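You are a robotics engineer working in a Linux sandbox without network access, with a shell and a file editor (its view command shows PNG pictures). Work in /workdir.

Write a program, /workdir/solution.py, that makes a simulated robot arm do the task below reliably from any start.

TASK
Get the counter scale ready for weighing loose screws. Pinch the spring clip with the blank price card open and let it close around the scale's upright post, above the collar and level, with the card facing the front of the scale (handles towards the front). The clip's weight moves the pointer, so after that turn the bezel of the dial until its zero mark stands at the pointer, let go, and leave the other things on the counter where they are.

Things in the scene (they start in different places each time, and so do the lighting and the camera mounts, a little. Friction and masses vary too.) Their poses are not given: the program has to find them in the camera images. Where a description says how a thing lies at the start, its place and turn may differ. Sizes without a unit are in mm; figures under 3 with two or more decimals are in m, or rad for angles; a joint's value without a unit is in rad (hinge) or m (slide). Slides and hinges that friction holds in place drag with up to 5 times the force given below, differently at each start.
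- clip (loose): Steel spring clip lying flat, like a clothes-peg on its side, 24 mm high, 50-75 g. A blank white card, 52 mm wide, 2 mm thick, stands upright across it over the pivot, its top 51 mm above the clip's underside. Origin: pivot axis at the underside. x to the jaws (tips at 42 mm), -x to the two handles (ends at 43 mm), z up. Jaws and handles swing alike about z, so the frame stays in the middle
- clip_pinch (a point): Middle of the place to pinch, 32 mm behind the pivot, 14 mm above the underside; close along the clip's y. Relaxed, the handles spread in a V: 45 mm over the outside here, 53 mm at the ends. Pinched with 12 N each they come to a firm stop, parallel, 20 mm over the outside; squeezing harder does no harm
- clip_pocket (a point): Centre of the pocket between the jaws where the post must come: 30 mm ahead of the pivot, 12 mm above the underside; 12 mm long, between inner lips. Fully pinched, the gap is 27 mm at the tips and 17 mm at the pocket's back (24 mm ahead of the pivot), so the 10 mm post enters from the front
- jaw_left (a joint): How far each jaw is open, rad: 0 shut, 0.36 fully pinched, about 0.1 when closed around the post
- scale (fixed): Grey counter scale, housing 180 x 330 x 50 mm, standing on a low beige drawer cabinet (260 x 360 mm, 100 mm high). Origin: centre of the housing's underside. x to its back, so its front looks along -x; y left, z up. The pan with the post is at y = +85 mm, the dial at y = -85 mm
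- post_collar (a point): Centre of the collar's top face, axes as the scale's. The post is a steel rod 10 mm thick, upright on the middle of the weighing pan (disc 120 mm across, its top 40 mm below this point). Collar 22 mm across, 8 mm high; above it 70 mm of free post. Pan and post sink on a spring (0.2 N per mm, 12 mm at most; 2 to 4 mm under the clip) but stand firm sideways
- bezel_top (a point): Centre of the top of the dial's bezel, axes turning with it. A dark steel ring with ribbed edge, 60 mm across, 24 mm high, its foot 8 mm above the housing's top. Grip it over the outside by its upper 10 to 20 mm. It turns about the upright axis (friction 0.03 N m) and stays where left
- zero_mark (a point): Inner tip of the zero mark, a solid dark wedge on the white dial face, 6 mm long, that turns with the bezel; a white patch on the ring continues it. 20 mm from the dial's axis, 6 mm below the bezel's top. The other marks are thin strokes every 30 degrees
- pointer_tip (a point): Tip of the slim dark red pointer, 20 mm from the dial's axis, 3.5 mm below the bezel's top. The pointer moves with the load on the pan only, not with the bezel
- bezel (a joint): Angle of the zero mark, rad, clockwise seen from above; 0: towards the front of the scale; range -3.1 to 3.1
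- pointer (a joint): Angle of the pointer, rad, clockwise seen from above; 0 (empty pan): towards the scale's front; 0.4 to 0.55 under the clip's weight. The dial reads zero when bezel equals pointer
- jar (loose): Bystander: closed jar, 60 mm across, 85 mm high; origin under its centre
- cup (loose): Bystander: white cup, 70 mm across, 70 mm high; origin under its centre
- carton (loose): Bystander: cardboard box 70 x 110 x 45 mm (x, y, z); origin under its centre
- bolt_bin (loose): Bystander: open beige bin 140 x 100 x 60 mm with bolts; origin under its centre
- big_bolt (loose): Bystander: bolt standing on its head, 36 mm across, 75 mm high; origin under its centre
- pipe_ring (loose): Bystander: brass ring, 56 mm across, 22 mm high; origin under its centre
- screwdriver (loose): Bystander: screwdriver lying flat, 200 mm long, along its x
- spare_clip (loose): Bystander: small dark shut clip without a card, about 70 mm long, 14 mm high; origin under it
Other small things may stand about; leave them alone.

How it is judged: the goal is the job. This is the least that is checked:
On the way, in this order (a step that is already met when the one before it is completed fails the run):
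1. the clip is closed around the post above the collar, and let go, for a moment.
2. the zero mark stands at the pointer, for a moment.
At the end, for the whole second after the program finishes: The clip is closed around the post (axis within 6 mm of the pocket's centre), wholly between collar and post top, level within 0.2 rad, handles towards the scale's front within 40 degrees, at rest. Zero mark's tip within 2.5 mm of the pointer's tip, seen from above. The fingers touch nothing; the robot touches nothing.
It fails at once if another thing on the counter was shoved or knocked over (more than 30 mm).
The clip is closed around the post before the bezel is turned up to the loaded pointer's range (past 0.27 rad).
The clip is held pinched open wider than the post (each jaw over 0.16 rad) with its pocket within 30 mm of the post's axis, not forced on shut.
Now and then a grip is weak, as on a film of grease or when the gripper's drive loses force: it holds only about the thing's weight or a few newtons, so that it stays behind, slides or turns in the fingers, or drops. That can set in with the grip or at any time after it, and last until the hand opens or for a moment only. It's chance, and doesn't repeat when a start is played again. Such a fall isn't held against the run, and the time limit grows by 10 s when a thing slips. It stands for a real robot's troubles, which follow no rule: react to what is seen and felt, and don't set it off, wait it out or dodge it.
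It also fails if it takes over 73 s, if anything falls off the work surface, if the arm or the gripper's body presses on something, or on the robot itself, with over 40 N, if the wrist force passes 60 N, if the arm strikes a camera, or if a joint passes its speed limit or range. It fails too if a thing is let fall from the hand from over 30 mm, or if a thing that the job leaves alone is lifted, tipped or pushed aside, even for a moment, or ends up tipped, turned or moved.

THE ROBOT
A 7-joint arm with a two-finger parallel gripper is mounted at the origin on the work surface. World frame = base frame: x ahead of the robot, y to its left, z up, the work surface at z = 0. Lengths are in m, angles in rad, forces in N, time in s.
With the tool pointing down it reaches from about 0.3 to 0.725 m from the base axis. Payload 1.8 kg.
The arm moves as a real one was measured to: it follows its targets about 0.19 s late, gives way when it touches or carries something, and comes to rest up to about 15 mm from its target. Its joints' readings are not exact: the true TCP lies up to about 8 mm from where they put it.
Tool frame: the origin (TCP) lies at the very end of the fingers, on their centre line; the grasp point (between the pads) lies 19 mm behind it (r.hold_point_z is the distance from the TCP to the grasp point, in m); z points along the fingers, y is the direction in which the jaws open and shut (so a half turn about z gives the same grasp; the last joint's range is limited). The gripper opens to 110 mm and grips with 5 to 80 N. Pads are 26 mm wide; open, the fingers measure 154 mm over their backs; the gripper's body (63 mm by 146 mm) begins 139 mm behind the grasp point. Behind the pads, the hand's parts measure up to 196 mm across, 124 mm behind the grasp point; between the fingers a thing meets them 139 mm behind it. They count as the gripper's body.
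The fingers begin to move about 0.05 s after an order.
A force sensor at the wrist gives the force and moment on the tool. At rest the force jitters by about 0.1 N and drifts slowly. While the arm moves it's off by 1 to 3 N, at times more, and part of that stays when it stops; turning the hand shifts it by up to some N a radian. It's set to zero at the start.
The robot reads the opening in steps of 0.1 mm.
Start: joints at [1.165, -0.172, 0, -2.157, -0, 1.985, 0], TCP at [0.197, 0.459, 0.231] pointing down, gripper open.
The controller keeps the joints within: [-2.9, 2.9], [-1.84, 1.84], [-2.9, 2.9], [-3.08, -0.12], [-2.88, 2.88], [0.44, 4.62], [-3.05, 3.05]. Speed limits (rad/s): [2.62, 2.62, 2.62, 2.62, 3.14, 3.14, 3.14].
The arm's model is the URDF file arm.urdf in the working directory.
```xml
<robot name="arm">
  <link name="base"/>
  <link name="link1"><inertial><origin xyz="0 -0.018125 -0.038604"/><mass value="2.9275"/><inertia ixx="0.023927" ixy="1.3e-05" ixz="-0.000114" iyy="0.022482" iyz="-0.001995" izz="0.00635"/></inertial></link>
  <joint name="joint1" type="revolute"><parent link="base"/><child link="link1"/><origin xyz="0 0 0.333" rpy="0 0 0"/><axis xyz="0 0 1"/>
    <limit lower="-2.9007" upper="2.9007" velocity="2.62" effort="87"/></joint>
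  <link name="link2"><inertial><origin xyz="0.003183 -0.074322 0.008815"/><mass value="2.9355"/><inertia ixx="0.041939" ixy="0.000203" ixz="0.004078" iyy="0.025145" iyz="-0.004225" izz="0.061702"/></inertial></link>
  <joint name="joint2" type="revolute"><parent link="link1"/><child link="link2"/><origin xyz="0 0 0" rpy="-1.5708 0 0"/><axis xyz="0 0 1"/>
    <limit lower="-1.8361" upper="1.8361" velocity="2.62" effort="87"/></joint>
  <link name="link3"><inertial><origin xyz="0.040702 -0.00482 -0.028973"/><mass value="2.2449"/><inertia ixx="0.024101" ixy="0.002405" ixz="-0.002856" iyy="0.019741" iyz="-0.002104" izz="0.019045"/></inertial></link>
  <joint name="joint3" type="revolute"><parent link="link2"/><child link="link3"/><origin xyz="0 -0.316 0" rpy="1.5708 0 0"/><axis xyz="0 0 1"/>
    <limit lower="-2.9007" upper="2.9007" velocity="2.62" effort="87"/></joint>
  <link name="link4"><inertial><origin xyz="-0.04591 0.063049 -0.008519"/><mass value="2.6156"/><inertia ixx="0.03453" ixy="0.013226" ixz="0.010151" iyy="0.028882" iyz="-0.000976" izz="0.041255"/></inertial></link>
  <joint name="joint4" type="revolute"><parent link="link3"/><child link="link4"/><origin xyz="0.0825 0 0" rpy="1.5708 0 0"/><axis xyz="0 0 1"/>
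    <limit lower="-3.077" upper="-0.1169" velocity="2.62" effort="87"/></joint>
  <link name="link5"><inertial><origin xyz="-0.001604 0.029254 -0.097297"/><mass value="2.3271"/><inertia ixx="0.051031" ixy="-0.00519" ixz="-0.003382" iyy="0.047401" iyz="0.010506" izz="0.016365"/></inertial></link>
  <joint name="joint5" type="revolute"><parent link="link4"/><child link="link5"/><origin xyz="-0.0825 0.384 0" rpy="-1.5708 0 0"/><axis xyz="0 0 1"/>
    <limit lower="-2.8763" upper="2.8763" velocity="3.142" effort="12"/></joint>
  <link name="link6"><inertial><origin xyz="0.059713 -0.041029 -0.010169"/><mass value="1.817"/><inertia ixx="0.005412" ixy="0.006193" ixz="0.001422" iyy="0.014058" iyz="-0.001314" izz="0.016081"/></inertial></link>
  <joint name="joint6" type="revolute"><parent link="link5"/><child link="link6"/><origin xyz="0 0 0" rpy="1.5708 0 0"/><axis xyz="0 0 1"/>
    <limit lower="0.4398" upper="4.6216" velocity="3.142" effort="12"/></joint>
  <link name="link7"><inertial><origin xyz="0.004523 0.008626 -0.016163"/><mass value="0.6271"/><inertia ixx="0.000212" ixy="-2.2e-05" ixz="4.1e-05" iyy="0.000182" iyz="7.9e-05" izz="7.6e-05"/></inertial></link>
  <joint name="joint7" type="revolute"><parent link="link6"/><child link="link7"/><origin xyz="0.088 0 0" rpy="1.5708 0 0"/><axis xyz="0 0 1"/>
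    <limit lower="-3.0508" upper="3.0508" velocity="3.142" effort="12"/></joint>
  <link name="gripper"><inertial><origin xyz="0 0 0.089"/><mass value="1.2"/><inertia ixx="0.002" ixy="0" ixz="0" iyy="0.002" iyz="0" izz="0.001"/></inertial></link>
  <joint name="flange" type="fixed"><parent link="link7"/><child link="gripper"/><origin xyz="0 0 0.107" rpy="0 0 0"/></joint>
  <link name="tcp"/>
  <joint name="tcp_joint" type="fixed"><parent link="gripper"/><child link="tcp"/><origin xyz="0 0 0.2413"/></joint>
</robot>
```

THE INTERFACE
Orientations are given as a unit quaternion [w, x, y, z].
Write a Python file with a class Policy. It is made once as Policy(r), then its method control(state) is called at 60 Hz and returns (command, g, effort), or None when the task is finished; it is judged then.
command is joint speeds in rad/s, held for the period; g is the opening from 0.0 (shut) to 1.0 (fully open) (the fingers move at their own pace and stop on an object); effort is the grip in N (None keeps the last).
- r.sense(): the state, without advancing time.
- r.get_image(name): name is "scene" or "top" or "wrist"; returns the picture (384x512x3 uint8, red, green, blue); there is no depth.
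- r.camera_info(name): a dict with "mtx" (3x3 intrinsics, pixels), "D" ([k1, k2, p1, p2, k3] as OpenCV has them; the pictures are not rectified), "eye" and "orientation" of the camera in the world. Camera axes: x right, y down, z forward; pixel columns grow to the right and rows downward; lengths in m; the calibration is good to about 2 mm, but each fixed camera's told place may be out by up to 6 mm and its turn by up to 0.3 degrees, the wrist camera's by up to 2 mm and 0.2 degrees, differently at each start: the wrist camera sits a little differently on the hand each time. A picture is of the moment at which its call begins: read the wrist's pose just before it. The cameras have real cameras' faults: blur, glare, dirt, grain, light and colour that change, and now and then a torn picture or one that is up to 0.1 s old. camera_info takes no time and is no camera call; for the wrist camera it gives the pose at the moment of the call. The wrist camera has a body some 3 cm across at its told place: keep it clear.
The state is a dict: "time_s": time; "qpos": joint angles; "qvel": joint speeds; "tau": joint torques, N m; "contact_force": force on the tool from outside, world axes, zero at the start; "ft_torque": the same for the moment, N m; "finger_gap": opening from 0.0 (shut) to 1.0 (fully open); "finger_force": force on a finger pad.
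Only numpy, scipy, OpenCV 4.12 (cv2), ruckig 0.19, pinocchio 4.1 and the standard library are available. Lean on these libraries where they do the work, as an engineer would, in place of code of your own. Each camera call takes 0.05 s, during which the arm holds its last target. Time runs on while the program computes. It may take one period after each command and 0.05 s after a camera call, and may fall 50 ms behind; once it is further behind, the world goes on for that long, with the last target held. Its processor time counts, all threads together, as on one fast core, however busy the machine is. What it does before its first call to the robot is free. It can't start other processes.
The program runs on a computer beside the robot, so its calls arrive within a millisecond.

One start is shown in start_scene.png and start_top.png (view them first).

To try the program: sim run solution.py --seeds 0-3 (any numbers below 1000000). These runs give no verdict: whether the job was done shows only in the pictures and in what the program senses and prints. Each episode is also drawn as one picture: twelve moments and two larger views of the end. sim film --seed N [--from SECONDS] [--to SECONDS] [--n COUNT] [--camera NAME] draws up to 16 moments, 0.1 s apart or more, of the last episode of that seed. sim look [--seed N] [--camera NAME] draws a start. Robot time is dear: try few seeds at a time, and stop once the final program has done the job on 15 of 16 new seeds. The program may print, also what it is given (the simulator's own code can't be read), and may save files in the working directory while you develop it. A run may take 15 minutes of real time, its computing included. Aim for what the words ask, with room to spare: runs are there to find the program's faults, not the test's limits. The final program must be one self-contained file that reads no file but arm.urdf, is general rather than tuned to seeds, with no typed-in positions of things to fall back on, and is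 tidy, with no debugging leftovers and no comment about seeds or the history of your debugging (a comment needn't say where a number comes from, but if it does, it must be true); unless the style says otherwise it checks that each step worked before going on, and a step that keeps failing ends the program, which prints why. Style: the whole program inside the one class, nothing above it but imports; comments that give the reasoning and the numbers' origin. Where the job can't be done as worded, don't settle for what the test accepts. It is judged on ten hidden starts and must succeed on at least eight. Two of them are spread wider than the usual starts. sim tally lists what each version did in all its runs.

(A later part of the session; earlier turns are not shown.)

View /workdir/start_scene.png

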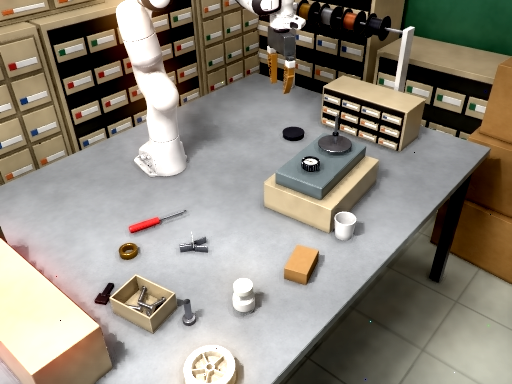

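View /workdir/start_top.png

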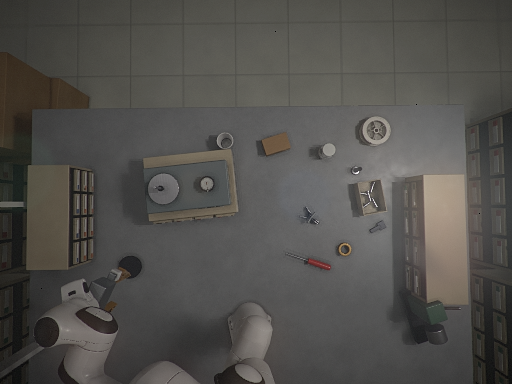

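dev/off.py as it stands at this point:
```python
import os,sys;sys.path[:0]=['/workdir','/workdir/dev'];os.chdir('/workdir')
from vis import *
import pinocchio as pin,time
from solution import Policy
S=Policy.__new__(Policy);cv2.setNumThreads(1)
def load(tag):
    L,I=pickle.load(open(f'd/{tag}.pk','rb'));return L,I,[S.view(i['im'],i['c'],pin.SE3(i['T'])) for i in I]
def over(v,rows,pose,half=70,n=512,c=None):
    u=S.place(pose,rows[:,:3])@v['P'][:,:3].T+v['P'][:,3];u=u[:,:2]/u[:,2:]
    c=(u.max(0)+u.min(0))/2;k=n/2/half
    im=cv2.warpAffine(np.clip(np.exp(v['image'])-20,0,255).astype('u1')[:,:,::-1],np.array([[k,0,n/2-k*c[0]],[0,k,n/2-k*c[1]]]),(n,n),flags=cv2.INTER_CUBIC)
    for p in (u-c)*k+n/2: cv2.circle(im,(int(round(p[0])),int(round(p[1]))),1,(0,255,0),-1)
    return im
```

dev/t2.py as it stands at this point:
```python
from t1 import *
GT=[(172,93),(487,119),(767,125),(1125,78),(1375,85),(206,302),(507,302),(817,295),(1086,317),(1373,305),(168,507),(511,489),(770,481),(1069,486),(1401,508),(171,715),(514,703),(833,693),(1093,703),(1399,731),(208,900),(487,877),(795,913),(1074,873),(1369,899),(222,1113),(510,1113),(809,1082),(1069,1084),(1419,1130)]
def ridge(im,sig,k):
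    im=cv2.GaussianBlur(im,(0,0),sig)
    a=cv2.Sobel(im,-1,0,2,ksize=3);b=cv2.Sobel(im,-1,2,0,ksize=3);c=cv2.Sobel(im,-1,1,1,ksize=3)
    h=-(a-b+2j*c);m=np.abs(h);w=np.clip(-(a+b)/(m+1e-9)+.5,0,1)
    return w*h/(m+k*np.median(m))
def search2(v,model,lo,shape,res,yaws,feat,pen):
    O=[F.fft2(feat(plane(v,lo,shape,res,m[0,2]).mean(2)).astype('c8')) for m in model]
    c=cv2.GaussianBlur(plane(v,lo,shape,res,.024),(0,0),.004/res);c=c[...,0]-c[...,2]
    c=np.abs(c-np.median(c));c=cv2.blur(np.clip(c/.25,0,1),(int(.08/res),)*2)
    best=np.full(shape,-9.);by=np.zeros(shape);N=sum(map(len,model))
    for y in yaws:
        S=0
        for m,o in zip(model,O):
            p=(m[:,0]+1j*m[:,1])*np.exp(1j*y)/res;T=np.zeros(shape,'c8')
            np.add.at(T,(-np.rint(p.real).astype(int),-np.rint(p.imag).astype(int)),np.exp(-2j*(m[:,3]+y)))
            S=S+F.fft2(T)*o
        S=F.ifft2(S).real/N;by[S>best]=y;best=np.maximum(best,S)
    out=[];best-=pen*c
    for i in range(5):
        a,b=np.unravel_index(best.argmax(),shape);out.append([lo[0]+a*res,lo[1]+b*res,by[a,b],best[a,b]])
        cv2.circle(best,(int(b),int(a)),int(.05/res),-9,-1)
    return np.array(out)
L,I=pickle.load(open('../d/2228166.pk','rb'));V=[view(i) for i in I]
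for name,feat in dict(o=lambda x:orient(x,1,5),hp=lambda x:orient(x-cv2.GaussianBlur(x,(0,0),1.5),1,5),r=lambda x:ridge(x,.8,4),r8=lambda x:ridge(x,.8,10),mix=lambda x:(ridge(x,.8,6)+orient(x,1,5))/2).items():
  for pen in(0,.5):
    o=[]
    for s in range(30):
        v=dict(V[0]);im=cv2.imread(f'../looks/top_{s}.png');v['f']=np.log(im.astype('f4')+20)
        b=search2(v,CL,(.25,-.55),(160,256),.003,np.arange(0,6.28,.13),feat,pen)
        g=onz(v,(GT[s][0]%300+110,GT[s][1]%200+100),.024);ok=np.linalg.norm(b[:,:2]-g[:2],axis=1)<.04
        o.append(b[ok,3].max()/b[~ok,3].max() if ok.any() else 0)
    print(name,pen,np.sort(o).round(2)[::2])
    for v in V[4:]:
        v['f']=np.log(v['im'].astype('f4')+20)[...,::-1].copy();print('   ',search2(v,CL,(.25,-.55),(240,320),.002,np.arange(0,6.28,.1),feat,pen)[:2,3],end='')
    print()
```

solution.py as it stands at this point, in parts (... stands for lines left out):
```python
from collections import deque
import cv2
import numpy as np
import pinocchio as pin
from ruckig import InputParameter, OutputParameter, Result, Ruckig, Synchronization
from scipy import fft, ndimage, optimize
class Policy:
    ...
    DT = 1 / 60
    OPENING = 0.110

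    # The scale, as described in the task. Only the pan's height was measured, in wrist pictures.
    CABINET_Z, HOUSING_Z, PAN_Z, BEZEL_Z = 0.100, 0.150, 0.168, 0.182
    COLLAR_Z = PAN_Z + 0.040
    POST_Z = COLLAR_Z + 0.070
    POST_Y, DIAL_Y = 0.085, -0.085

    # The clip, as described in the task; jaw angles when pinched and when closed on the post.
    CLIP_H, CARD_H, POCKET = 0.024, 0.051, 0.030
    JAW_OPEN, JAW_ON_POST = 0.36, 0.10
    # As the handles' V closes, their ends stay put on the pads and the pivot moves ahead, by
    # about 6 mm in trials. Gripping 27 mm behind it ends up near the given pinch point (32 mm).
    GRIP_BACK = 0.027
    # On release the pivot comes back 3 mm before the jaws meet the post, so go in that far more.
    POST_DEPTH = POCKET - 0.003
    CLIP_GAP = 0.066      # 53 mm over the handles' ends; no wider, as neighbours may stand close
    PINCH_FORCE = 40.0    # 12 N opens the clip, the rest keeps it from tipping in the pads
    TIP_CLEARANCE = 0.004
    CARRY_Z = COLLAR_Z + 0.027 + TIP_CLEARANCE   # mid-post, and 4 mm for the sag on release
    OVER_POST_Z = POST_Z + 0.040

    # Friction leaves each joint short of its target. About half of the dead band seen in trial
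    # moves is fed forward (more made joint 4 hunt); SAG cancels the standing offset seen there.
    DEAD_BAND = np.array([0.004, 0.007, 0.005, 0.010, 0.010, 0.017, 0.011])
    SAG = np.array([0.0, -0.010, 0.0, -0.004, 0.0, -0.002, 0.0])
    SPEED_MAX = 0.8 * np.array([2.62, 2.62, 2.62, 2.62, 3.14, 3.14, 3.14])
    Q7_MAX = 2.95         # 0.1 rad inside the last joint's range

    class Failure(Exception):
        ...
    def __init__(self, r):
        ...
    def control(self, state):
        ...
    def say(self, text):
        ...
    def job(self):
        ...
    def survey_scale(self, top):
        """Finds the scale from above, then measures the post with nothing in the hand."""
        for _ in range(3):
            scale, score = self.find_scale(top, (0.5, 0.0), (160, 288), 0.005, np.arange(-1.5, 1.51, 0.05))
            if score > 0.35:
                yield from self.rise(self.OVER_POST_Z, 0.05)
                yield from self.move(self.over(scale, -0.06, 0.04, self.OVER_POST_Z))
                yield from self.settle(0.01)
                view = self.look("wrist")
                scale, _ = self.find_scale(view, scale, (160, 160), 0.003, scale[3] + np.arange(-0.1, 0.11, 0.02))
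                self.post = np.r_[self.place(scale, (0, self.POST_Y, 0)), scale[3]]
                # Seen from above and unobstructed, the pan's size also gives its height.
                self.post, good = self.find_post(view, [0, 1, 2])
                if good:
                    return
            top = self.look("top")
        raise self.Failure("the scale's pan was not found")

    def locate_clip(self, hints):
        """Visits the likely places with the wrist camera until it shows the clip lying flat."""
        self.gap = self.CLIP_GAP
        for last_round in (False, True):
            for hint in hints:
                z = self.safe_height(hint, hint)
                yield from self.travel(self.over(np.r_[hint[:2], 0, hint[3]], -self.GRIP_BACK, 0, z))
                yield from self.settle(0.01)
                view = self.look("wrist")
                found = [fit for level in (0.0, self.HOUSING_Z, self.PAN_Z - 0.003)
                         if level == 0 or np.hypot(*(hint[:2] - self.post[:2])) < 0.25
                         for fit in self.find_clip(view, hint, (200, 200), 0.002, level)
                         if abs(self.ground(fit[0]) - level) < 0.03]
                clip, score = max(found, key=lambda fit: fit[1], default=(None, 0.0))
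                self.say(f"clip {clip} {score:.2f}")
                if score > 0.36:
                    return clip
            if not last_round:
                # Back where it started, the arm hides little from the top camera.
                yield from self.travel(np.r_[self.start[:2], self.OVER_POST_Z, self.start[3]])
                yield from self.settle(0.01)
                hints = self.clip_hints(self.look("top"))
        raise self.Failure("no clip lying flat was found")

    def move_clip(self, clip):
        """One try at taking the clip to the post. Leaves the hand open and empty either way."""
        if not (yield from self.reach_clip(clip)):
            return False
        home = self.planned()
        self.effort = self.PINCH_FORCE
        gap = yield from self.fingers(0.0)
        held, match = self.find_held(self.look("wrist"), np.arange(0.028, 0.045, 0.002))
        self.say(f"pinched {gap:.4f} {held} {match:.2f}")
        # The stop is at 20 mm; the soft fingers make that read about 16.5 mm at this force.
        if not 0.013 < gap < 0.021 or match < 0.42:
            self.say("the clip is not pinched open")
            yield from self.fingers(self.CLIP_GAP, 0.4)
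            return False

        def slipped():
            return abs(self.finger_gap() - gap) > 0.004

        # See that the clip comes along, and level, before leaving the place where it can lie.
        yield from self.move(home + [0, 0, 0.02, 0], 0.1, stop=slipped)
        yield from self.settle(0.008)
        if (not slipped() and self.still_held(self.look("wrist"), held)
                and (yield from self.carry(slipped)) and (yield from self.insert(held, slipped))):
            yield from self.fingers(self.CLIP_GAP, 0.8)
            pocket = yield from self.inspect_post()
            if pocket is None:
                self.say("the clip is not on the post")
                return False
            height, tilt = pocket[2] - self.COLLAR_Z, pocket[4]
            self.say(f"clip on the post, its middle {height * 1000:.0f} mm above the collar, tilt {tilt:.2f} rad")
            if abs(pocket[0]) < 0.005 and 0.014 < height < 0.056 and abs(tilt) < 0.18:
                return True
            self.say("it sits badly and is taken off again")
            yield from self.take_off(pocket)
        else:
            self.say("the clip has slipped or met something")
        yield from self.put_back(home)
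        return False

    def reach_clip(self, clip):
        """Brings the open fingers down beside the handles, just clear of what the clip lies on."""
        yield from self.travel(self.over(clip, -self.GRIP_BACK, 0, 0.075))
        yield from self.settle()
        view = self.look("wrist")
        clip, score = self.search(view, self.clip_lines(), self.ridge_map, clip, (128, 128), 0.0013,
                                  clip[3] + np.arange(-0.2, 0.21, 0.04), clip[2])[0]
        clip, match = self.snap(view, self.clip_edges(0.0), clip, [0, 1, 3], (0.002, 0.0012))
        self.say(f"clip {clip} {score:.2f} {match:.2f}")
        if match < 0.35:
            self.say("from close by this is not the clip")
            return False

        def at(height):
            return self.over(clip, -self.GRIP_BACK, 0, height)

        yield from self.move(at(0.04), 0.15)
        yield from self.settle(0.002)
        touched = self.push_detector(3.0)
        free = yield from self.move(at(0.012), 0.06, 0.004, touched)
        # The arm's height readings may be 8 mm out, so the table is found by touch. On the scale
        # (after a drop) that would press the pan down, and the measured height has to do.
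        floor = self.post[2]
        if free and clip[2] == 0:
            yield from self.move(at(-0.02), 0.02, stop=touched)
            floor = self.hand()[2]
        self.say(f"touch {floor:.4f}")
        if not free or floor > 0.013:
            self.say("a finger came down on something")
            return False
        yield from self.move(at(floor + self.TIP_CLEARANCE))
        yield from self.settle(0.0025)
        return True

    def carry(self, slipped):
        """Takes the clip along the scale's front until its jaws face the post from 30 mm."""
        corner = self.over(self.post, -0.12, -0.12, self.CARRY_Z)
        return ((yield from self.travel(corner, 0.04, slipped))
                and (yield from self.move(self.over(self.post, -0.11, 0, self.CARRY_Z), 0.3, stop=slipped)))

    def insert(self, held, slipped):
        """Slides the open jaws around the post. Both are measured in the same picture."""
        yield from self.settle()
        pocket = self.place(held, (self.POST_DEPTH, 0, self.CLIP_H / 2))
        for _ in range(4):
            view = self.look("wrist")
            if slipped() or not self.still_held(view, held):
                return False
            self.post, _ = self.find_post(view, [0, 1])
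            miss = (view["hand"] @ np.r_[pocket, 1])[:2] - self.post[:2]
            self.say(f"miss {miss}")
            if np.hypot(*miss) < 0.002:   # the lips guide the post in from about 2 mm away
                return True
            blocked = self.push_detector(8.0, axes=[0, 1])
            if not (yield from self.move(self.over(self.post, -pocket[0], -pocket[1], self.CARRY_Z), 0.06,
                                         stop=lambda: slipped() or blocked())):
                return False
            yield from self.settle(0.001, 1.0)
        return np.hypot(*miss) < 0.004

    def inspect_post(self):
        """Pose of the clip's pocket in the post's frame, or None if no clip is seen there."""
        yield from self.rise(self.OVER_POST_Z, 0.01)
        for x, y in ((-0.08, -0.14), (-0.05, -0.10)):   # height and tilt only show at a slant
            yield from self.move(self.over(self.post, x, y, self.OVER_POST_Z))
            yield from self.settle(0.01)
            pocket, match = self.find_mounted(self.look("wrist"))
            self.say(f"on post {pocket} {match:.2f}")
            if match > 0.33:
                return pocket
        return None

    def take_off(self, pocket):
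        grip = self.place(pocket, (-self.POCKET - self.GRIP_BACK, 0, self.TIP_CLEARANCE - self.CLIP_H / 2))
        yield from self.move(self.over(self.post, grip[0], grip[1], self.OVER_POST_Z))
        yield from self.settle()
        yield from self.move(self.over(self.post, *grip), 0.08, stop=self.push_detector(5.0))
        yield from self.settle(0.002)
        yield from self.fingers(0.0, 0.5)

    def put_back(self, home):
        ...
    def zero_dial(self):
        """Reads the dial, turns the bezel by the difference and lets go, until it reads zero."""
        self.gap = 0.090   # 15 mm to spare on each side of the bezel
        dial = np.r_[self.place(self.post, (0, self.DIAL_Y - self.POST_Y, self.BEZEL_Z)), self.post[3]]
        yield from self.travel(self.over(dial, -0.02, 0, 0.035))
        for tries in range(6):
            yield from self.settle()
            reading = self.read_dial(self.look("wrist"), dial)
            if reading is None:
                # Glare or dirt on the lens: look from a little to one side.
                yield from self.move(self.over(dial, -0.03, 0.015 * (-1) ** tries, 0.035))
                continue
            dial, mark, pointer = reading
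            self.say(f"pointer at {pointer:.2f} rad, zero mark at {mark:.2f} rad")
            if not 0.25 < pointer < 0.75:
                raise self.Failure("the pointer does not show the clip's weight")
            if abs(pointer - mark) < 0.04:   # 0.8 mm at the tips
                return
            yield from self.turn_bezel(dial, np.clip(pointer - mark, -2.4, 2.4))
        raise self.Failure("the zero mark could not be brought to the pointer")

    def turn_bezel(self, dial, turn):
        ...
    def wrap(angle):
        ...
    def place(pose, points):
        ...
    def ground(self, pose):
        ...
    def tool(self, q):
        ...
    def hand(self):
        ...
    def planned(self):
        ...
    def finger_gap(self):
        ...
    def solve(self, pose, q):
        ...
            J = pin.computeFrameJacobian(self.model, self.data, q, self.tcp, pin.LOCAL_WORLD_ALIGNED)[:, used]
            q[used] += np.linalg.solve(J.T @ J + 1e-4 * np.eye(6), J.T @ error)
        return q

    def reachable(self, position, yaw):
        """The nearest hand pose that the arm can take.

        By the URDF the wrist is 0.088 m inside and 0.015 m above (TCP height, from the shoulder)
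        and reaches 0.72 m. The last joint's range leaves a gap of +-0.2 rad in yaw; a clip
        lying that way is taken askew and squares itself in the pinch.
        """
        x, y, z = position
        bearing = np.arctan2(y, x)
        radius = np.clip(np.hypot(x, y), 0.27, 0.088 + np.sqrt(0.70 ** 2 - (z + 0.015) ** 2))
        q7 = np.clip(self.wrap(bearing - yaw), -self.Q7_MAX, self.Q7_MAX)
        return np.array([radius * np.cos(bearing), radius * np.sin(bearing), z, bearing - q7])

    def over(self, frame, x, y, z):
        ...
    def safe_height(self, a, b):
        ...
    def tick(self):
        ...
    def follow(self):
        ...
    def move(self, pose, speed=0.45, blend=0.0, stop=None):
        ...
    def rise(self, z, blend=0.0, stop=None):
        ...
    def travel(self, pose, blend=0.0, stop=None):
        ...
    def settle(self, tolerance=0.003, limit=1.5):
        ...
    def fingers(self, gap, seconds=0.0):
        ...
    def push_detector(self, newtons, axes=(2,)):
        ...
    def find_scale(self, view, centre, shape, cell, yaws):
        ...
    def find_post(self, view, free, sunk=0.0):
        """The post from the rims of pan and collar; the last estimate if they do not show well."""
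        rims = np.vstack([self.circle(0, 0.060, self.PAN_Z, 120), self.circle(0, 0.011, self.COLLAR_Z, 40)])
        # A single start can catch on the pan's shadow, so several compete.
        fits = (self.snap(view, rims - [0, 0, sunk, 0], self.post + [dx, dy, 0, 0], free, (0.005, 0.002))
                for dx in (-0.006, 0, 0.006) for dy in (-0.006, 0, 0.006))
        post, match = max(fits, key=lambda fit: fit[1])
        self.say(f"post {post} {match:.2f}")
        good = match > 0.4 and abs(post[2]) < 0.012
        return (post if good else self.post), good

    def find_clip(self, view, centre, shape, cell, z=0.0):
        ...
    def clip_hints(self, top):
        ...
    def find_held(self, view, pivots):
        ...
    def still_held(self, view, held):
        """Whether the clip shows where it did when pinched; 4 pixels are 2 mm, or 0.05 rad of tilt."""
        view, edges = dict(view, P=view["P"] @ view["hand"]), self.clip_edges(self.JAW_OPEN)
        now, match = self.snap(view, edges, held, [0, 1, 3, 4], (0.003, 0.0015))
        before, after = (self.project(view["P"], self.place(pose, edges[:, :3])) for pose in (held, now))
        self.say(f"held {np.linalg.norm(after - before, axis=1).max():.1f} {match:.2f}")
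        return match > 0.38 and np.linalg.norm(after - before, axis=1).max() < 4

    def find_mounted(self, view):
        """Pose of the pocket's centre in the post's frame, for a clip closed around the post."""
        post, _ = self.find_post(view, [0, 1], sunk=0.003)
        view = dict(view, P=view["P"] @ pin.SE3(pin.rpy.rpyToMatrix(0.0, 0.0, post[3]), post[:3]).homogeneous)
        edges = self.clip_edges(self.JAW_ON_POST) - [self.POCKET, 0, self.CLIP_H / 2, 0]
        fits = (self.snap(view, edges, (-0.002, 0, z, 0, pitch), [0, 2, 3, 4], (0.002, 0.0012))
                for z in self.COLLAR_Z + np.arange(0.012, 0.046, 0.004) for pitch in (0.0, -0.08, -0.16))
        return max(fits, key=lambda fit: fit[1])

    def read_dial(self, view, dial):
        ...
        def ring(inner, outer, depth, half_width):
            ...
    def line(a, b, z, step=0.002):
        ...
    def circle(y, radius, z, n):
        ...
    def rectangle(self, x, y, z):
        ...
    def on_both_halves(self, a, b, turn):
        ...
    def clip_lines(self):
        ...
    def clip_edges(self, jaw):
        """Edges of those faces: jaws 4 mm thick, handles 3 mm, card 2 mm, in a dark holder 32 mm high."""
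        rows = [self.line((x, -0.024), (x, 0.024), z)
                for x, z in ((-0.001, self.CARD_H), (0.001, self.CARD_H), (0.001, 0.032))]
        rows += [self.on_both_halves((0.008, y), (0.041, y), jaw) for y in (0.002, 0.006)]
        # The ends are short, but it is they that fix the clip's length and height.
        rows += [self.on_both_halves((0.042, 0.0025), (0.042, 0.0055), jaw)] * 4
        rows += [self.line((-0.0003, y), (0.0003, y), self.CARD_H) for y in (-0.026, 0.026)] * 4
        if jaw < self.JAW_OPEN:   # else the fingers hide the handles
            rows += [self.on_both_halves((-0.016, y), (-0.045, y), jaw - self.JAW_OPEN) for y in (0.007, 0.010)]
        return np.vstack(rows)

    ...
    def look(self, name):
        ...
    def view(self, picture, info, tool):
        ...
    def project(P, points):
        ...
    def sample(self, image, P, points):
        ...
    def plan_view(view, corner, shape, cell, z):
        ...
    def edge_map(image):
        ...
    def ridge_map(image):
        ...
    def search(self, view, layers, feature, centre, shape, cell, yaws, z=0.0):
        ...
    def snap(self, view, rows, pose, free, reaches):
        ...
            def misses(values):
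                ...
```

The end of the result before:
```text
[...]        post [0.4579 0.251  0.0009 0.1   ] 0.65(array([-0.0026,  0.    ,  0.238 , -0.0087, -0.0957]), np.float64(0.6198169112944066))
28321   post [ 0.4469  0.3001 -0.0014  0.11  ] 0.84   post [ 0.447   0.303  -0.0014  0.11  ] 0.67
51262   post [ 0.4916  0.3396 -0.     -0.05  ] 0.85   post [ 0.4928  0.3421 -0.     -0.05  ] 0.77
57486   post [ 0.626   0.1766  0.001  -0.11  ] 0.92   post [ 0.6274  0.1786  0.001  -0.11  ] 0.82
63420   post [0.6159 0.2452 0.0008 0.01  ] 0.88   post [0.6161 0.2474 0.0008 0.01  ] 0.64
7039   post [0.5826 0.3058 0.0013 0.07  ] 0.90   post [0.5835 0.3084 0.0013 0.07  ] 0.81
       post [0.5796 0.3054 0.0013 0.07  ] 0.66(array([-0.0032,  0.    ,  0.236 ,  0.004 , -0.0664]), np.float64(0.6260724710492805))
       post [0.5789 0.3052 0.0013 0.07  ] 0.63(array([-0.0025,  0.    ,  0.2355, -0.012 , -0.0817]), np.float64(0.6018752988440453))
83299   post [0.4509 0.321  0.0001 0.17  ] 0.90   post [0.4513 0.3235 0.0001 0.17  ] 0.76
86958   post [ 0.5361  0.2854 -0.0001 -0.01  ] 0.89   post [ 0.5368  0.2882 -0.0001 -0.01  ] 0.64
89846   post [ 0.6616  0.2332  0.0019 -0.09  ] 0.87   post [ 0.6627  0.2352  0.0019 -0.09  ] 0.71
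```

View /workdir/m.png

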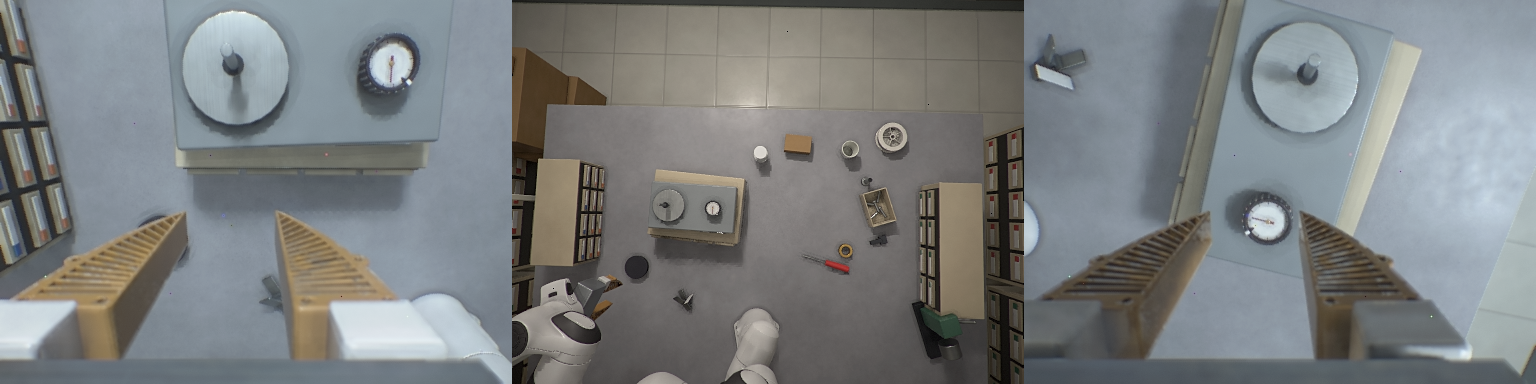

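```bash
cd /workdir; python - <<'E'
import re
s=open('solution.py').read()
def rep(a,b):
    global s
    assert a in s,a
    s=s.replace(a,b)
for k in ('"clip {clip}','"pinched {','"touch {','"miss {','"on post {','"post {','"hints {','"held {','"dial {'):
    s,n=re.subn(r'(?m)^ *self\.say\(f'+re.escape(k)+r'.*\n','',s);assert n,k
rep('''        clip, score = self.search(view, self.clip_lines(), self.ridge_map, clip, (128, 128), 0.0013,
                                  clip[3]''','''        clip, _ = self.search(view, self.clip_lines(), self.ridge_map, clip, (128, 128), 0.0013,
                              clip[3]''')
rep('''                view = self.look("wrist")
                found = [fit for level in (0.0, self.HOUSING_Z, self.PAN_Z - 0.003)
                         if level == 0 or np.hypot(*(hint[:2] - self.post[:2])) < 0.25
                         for fit in self.find_clip(view, hint, (200, 200), 0.002, level)
                         if abs(self.ground(fit[0]) - level) < 0.03]
                clip, score = max(found, key=lambda fit: fit[1], default=(None, 0.0))
                if score > 0.36:
                    return clip
''','''                view = self.look("wrist")
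                levels = [0.0]
                if np.hypot(*(hint[:2] - self.post[:2])) < 0.25:   # it may have dropped on the scale
                    levels += [self.HOUSING_Z, self.PAN_Z - self.PAN_SINK]
                found = [fit for level in levels for fit in self.find_clip(view, hint, (200, 200), 0.002, level)
                         if abs(self.ground(fit[0]) - level) < 0.03]
                clip, score = max(found, key=lambda fit: fit[1], default=(None, 0.0))
                if score > self.CLIP_SEEN:
                    self.say(f"clip at ({clip[0]:.3f}, {clip[1]:.3f}) m, heading {self.wrap(clip[3]):.2f} rad")
                    return clip
''')
rep('''    POST_Y, DIAL_Y = 0.085, -0.085
''','''    POST_Y, DIAL_Y = 0.085, -0.085
    PAN_SINK = 0.003
''')
rep("sunk=0.003","sunk=self.PAN_SINK")
rep('''    # Friction leaves each joint''','''    # Least match (0 to 1) at which an outline counts as found. Each lies under what true fits
    # scored in recorded pictures: scale 0.55, pan 0.59, clip 0.47 from afar, 0.52 from close by.
    SCALE_SEEN, PAN_SEEN, CLIP_SEEN = 0.35, 0.40, 0.36

    # Friction leaves each joint''')
rep("if score > 0.35:","if score > self.SCALE_SEEN:")
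rep("match < 0.42:","match < self.CLIP_SEEN:")
rep("if match < 0.35:","if match < self.CLIP_SEEN:")
rep("if match > 0.33:","if match > self.CLIP_SEEN:")
rep("match > 0.38 and","match > self.CLIP_SEEN and")
rep("match > 0.4 and","match > self.PAN_SEEN and")
rep('''            if reading is None:
                # Glare or dirt on the lens: look from a little to one side.
''','''            # The clip's weight puts the pointer at 0.4 to 0.55 rad, so this also shows it is still on.
            if reading is None or not 0.25 < reading[2] < 0.75:
                self.say("no clear reading of a loaded pointer; looking from one side")
''')
rep('''            if not 0.25 < pointer < 0.75:
                raise self.Failure("the pointer does not show the clip's weight")
''','')
rep('''    def take_off(self, pocket):
''','''    def take_off(self, pocket):
        """Pinches the clip open again where it sits on the post."""
''')
rep('''        """The post from the rims of pan and collar; the last estimate if they do not show well."""''','''        """(post, True) from the rims of pan and collar, or else (last estimate, False)."""''')
rep('''        By the URDF the wrist is 0.088 m inside and 0.015 m above (TCP height, from the shoulder)
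        and reaches 0.72 m. The last''','''        By the URDF the wrist lies 0.088 m inside the TCP and z + 0.015 m above the shoulder, from
        which it reaches 0.72 m. The last''')
rep('''which it reaches 0.72 m. The last joint's range leaves a gap of +-0.2 rad in yaw; a clip
        lying that way''','''which it reaches 0.72 m. The last joint's range leaves a gap of +-0.2 rad in yaw; a clip
        lying that way''')
rep("for x, y in ((-0.08, -0.14), (-0.05, -0.10)):   # height and tilt only show at a slant","# Height and tilt only show at a slant; the second viewpoint is for glare or dirt.\n        for x, y in ((-0.08, -0.14), (-0.05, -0.10)):")
rep('''            if abs(pocket[0]) < 0.005 and''','''            # Just inside what counts as seated: in the pocket, clear of collar and top, level.
            if abs(pocket[0]) < 0.005 and''')
rep("until its jaws face the post from 30 mm.","until its jaws face the post from about 30 mm.")
rep('''            if np.hypot(*miss) < 0.002:   # the lips guide the post in from about 2 mm away''','''            if np.hypot(*miss) < 0.002:   # the 12 mm pocket takes the round post from this far off''')
rep("in a dark holder 32 mm high.","its dark holder up to 32 mm.")
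open('solution.py','w').write(s)
E
sed -n 1,290p solution.py; awk 'length>120' solution.py
cd dev; python -c "
from off import *
S.say=lambda t:None
L,I,V=load(83299)
for s in range(30):
    v=S.view(cv2.imread(f'looks/top_{s}.png')[:,:,::-1],I[0]['c'],pin.SE3.Identity());c=S.clip_hints(v)[0];p=S.place(c,(-.027,0,0));print(s,c[[0,1,3]].round(2),S.wrap(np.arctan2(p[1],p[0])-c[3]).round(2),end=' | ')
"
```

```text
from collections import deque

import cv2
import numpy as np
import pinocchio as pin
from ruckig import InputParameter, OutputParameter, Result, Ruckig, Synchronization
from scipy import fft, ndimage, optimize


class Policy:
    """Clamps the card clip on the scale's post, then turns the bezel's zero to the pointer.

    The top camera only says where to look. Every part is measured again by the wrist camera
    just before it is handled, so that the errors of the arm's readings drop out.
    The job is a generator that yields one joint speed command per period.
    A pose is (x, y, z, yaw), for the clip with an optional fifth entry: pitch, jaws down.
    The hand always points down; its x axis is the side that carries the camera.
    """

    DT = 1 / 60
    OPENING = 0.110

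    # The scale, as described in the task. Only the pan's height was measured, in wrist pictures.
    CABINET_Z, HOUSING_Z, PAN_Z, BEZEL_Z = 0.100, 0.150, 0.168, 0.182
    COLLAR_Z = PAN_Z + 0.040
    POST_Z = COLLAR_Z + 0.070
    POST_Y, DIAL_Y = 0.085, -0.085
    PAN_SINK = 0.003

    # The clip, as described in the task; jaw angles when pinched and when closed on the post.
    CLIP_H, CARD_H, POCKET = 0.024, 0.051, 0.030
    JAW_OPEN, JAW_ON_POST = 0.36, 0.10
    # As the handles' V closes, their ends stay put on the pads and the pivot moves ahead, by
    # about 6 mm in trials. Gripping 27 mm behind it ends up near the given pinch point (32 mm).
    GRIP_BACK = 0.027
    # On release the pivot comes back 3 mm before the jaws meet the post, so go in that far more.
    POST_DEPTH = POCKET - 0.003
    CLIP_GAP = 0.066      # 53 mm over the handles' ends; no wider, as neighbours may stand close
    PINCH_FORCE = 40.0    # 12 N opens the clip, the rest keeps it from tipping in the pads
    TIP_CLEARANCE = 0.004
    CARRY_Z = COLLAR_Z + 0.027 + TIP_CLEARANCE   # mid-post, and 4 mm for the sag on release
    OVER_POST_Z = POST_Z + 0.040

    # Least match (0 to 1) at which an outline counts as found. Each lies under what true fits
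    # scored in recorded pictures: scale 0.55, pan 0.59, clip 0.47 from afar, 0.52 from close by.
    SCALE_SEEN, PAN_SEEN, CLIP_SEEN = 0.35, 0.40, 0.36

    # Friction leaves each joint short of its target. About half of the dead band seen in trial
    # moves is fed forward (more made joint 4 hunt); SAG cancels the standing offset seen there.
    DEAD_BAND = np.array([0.004, 0.007, 0.005, 0.010, 0.010, 0.017, 0.011])
    SAG = np.array([0.0, -0.010, 0.0, -0.004, 0.0, -0.002, 0.0])
    SPEED_MAX = 0.8 * np.array([2.62, 2.62, 2.62, 2.62, 3.14, 3.14, 3.14])
    Q7_MAX = 2.95         # 0.1 rad inside the last joint's range

    class Failure(Exception):
        """A step has kept failing; the message says which."""

    def __init__(self, r):
        cv2.setNumThreads(1)
        self.r = r
        self.model = pin.buildModelFromUrdf("arm.urdf")
        self.data = self.model.createData()
        self.tcp = self.model.getFrameId("tcp")
        self.state = r.sense()
        self.q_plan = np.array(self.state["qpos"])
        self.q_sent = self.q_plan.copy()
        self.q_recent = deque([self.q_plan], maxlen=14)   # 0.23 s: a little over the arm's lag
        self.q_trim = np.zeros(7)
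        self.ruckig, self.plan, self.plan_next = Ruckig(4, self.DT), InputParameter(4), OutputParameter(4)
        self.plan.current_position = self.start = self.hand()
        self.plan.synchronization = Synchronization.Phase  # straight lines
        self.gap, self.effort = self.OPENING, self.PINCH_FORCE
        self.post = None   # on the table under the post's axis, with the scale's yaw
        self.steps = self.job()

    def control(self, state):
        self.state = state
        try:
            return next(self.steps), self.gap / self.OPENING, self.effort
        except StopIteration:
            self.say("done")
        except self.Failure as why:
            self.say(f"giving up: {why}")
        return None

    def say(self, text):
        print(f"[{self.state['time_s']:4.1f} s] {text}")

    # ------------------------------------------------------------------ the job

    def job(self):
        top = self.look("top")
        hints = self.clip_hints(top)
        yield from self.survey_scale(top)
        for _ in range(4):
            clip = yield from self.locate_clip(hints)
            if (yield from self.move_clip(clip)):
                break
            # After a slip the clip is most likely under the hand or where it was picked up.
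            hints = [self.hand(), clip]
        else:
            raise self.Failure("the clip could not be put on the post in four tries")
        yield from self.zero_dial()

    def survey_scale(self, top):
        """Finds the scale from above, then measures the post with nothing in the hand."""
        for _ in range(3):
            scale, score = self.find_scale(top, (0.5, 0.0), (160, 288), 0.005, np.arange(-1.5, 1.51, 0.05))
            if score > self.SCALE_SEEN:
                yield from self.rise(self.OVER_POST_Z, 0.05)
                yield from self.move(self.over(scale, -0.06, 0.04, self.OVER_POST_Z))
                yield from self.settle(0.01)
                view = self.look("wrist")
                scale, _ = self.find_scale(view, scale, (160, 160), 0.003, scale[3] + np.arange(-0.1, 0.11, 0.02))
                self.post = np.r_[self.place(scale, (0, self.POST_Y, 0)), scale[3]]
                # Seen from above and unobstructed, the pan's size also gives its height.
                self.post, good = self.find_post(view, [0, 1, 2])
                if good:
                    return
            top = self.look("top")
        raise self.Failure("the scale's pan was not found")

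    def locate_clip(self, hints):
        """Visits the likely places with the wrist camera until it shows the clip lying flat."""
        self.gap = self.CLIP_GAP
        for last_round in (False, True):
            for hint in hints:
                z = self.safe_height(hint, hint)
                yield from self.travel(self.over(np.r_[hint[:2], 0, hint[3]], -self.GRIP_BACK, 0, z))
                yield from self.settle(0.01)
                view = self.look("wrist")
                levels = [0.0]
                if np.hypot(*(hint[:2] - self.post[:2])) < 0.25:   # it may have dropped on the scale
                    levels += [self.HOUSING_Z, self.PAN_Z - self.PAN_SINK]
                found = [fit for level in levels for fit in self.find_clip(view, hint, (200, 200), 0.002, level)
                         if abs(self.ground(fit[0]) - level) < 0.03]
                clip, score = max(found, key=lambda fit: fit[1], default=(None, 0.0))
                if score > self.CLIP_SEEN:
                    self.say(f"clip at ({clip[0]:.3f}, {clip[1]:.3f}) m, heading {self.wrap(clip[3]):.2f} rad")
                    return clip
            if not last_round:
                # Back where it started, the arm hides little from the top camera.
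                yield from self.travel(np.r_[self.start[:2], self.OVER_POST_Z, self.start[3]])
                yield from self.settle(0.01)
                hints = self.clip_hints(self.look("top"))
        raise self.Failure("no clip lying flat was found")

    def move_clip(self, clip):
        """One try at taking the clip to the post. Leaves the hand open and empty either way."""
        if not (yield from self.reach_clip(clip)):
            return False
        home = self.planned()
        self.effort = self.PINCH_FORCE
        gap = yield from self.fingers(0.0)
        held, match = self.find_held(self.look("wrist"), np.arange(0.028, 0.045, 0.002))
        # The stop is at 20 mm; the soft fingers make that read about 16.5 mm at this force.
        if not 0.013 < gap < 0.021 or match < self.CLIP_SEEN:
            self.say("the clip is not pinched open")
            yield from self.fingers(self.CLIP_GAP, 0.4)
            return False

        def slipped():
            return abs(self.finger_gap() - gap) > 0.004

        # See that the clip comes along, and level, before leaving the place where it can lie.
        yield from self.move(home + [0, 0, 0.02, 0], 0.1, stop=slipped)
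        yield from self.settle(0.008)
        if (not slipped() and self.still_held(self.look("wrist"), held)
                and (yield from self.carry(slipped)) and (yield from self.insert(held, slipped))):
            yield from self.fingers(self.CLIP_GAP, 0.8)
            pocket = yield from self.inspect_post()
            if pocket is None:
                self.say("the clip is not on the post")
                return False
            height, tilt = pocket[2] - self.COLLAR_Z, pocket[4]
            self.say(f"clip on the post, its middle {height * 1000:.0f} mm above the collar, tilt {tilt:.2f} rad")
            # Just inside what counts as seated: in the pocket, clear of collar and top, level.
            if abs(pocket[0]) < 0.005 and 0.014 < height < 0.056 and abs(tilt) < 0.18:
                return True
            self.say("it sits badly and is taken off again")
            yield from self.take_off(pocket)
        else:
            self.say("the clip has slipped or met something")
        yield from self.put_back(home)
        return False

    def reach_clip(self, clip):
        """Brings the open fingers down beside the handles, just clear of what the clip lies on."""
        yield from self.travel(self.over(clip, -self.GRIP_BACK, 0, 0.075))
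        yield from self.settle()
        view = self.look("wrist")
        clip, _ = self.search(view, self.clip_lines(), self.ridge_map, clip, (128, 128), 0.0013,
                              clip[3] + np.arange(-0.2, 0.21, 0.04), clip[2])[0]
        clip, match = self.snap(view, self.clip_edges(0.0), clip, [0, 1, 3], (0.002, 0.0012))
        if match < self.CLIP_SEEN:
            self.say("from close by this is not the clip")
            return False

        def at(height):
            return self.over(clip, -self.GRIP_BACK, 0, height)

        yield from self.move(at(0.04), 0.15)
        yield from self.settle(0.002)
        touched = self.push_detector(3.0)
        free = yield from self.move(at(0.012), 0.06, 0.004, touched)
        # The arm's height readings may be 8 mm out, so the table is found by touch. On the scale
        # (after a drop) that would press the pan down, and the measured height has to do.
        floor = self.post[2]
        if free and clip[2] == 0:
            yield from self.move(at(-0.02), 0.02, stop=touched)
            floor = self.hand()[2]
        if not free or floor > 0.013:
            self.say("a finger came down on something")
            return False
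        yield from self.move(at(floor + self.TIP_CLEARANCE))
        yield from self.settle(0.0025)
        return True

    def carry(self, slipped):
        """Takes the clip along the scale's front until its jaws face the post from about 30 mm."""
        corner = self.over(self.post, -0.12, -0.12, self.CARRY_Z)
        return ((yield from self.travel(corner, 0.04, slipped))
                and (yield from self.move(self.over(self.post, -0.11, 0, self.CARRY_Z), 0.3, stop=slipped)))

    def insert(self, held, slipped):
        """Slides the open jaws around the post. Both are measured in the same picture."""
        yield from self.settle()
        pocket = self.place(held, (self.POST_DEPTH, 0, self.CLIP_H / 2))
        for _ in range(4):
            view = self.look("wrist")
            if slipped() or not self.still_held(view, held):
                return False
            self.post, _ = self.find_post(view, [0, 1])
            miss = (view["hand"] @ np.r_[pocket, 1])[:2] - self.post[:2]
            if np.hypot(*miss) < 0.002:   # the 12 mm pocket takes the round post from this far off
                return True
            blocked = self.push_detector(8.0, axes=[0, 1])
            if not (yield from self.move(self.over(self.post, -pocket[0], -pocket[1], self.CARRY_Z), 0.06,
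                                         stop=lambda: slipped() or blocked())):
                return False
            yield from self.settle(0.001, 1.0)
        return np.hypot(*miss) < 0.004

    def inspect_post(self):
        """Pose of the clip's pocket in the post's frame, or None if no clip is seen there."""
        yield from self.rise(self.OVER_POST_Z, 0.01)
        # Height and tilt only show at a slant; the second viewpoint is for glare or dirt.
        for x, y in ((-0.08, -0.14), (-0.05, -0.10)):
            yield from self.move(self.over(self.post, x, y, self.OVER_POST_Z))
            yield from self.settle(0.01)
            pocket, match = self.find_mounted(self.look("wrist"))
            if match > self.CLIP_SEEN:
                return pocket
        return None

    def take_off(self, pocket):
        """Pinches the clip open again where it sits on the post."""
        grip = self.place(pocket, (-self.POCKET - self.GRIP_BACK, 0, self.TIP_CLEARANCE - self.CLIP_H / 2))
        yield from self.move(self.over(self.post, grip[0], grip[1], self.OVER_POST_Z))
        yield from self.settle()
        yield from self.move(self.over(self.post, *grip), 0.08, stop=self.push_detector(5.0))
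        yield from self.settle(0.002)
        yield from self.fingers(0.0, 0.5)

    def put_back(self, home):
        """Lays a clip that has shifted in the fingers down where it came from, which levels it."""
        if (yield from self.fingers(0.0)) > 0.004:   # else it has dropped out
            if np.hypot(*(self.planned() - self.post)[:2]) < 0.12:
                yield from self.move(self.over(self.post, -0.12, 0, self.CARRY_Z), 0.15)
            if self.planned()[2] > home[2] + 0.05:
                yield from self.travel(home + [0, 0, 0.09, 0])
                yield from self.settle(0.005)
            yield from self.move(home, 0.06, stop=self.push_detector(12.0))
            yield from self.settle(0.003, 0.6)
        yield from self.fingers(self.CLIP_GAP, 0.4)

    def zero_dial(self):
        """Reads the dial, turns the bezel by the difference and lets go, until it reads zero."""
        self.gap = 0.090   # 15 mm to spare on each side of the bezel
        dial = np.r_[self.place(self.post, (0, self.DIAL_Y - self.POST_Y, self.BEZEL_Z)), self.post[3]]
        yield from self.travel(self.over(dial, -0.02, 0, 0.035))
        for tries in range(6):
            yield from self.settle()
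            reading = self.read_dial(self.look("wrist"), dial)
            # The clip's weight puts the pointer at 0.4 to 0.55 rad, so this also shows it is still on.
            if reading is None or not 0.25 < reading[2] < 0.75:
                self.say("no clear reading of a loaded pointer; looking from one side")
                yield from self.move(self.over(dial, -0.03, 0.015 * (-1) ** tries, 0.035))
                continue
            dial, mark, pointer = reading
                and (yield from self.move(self.reachable(np.r_[pose[:2], z], pose[3]), blend=max(blend, 0.03), stop=stop))
        fits = (self.snap(view, edges, (x, 0, -self.TIP_CLEARANCE / 2, 0, 0), [0, 1, 3], (0.003, 0.0015)) for x in pivots)
0 [ 0.55 -0.15  4.92] 1.14 | 1 [ 0.44 -0.21  0.6 ] -1.11 | 2 [ 0.42 -0.12  0.84] -1.18 | 3 [ 0.6  -0.39  3.96] 1.79 | 4 [ 0.58 -0.16  0.84] -1.16 | 5 [ 0.51 -0.31  5.88] -0.14 | 6 [ 0.5  -0.31  3.96] 1.81 | 7 [ 0.54 -0.33  3.  ] 2.74 | 8 [ 0.44 -0.22  4.32] 1.56 | 9 [ 0.5  -0.15  0.24] -0.55 | 10 [ 0.48 -0.14  4.08] 1.97 | 11 [ 0.55 -0.33  3.84] 1.95 | 12 [ 0.61 -0.15  4.92] 1.16 | 13 [ 0.58 -0.14  1.32] -1.6 | 14 [ 0.48 -0.28  3.36] 2.43 | 15 [ 0.45 -0.15  5.76] 0.22 | 16 [ 0.5  -0.34  3.6 ] 2.13 | 17 [ 0.54 -0.41  1.32] -2.0 | 18 [ 0.5  -0.24  0.24] -0.72 | 19 [ 0.38 -0.27  1.92] -2.57 | 20 [ 0.52 -0.31  0.48] -1.05 | 21 [ 0.62 -0.22  0.96] -1.34 | 22 [ 0.46 -0.25  5.16] 0.66 | 23 [ 0.64 -0.16  0.96] -1.25 | 24 [ 0.52 -0.13  0.84] -1.14 | 25 [ 0.45 -0.37  2.4 ] -3.08 | 26 [ 0.46 -0.32  5.4 ] 0.29 | 27 [ 0.59 -0.31  1.8 ] -2.31 | 28 [ 0.59 -0.14  4.8 ] 1.29 | 29 [ 0.38 -0.34  0.84] -1.62 |
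```

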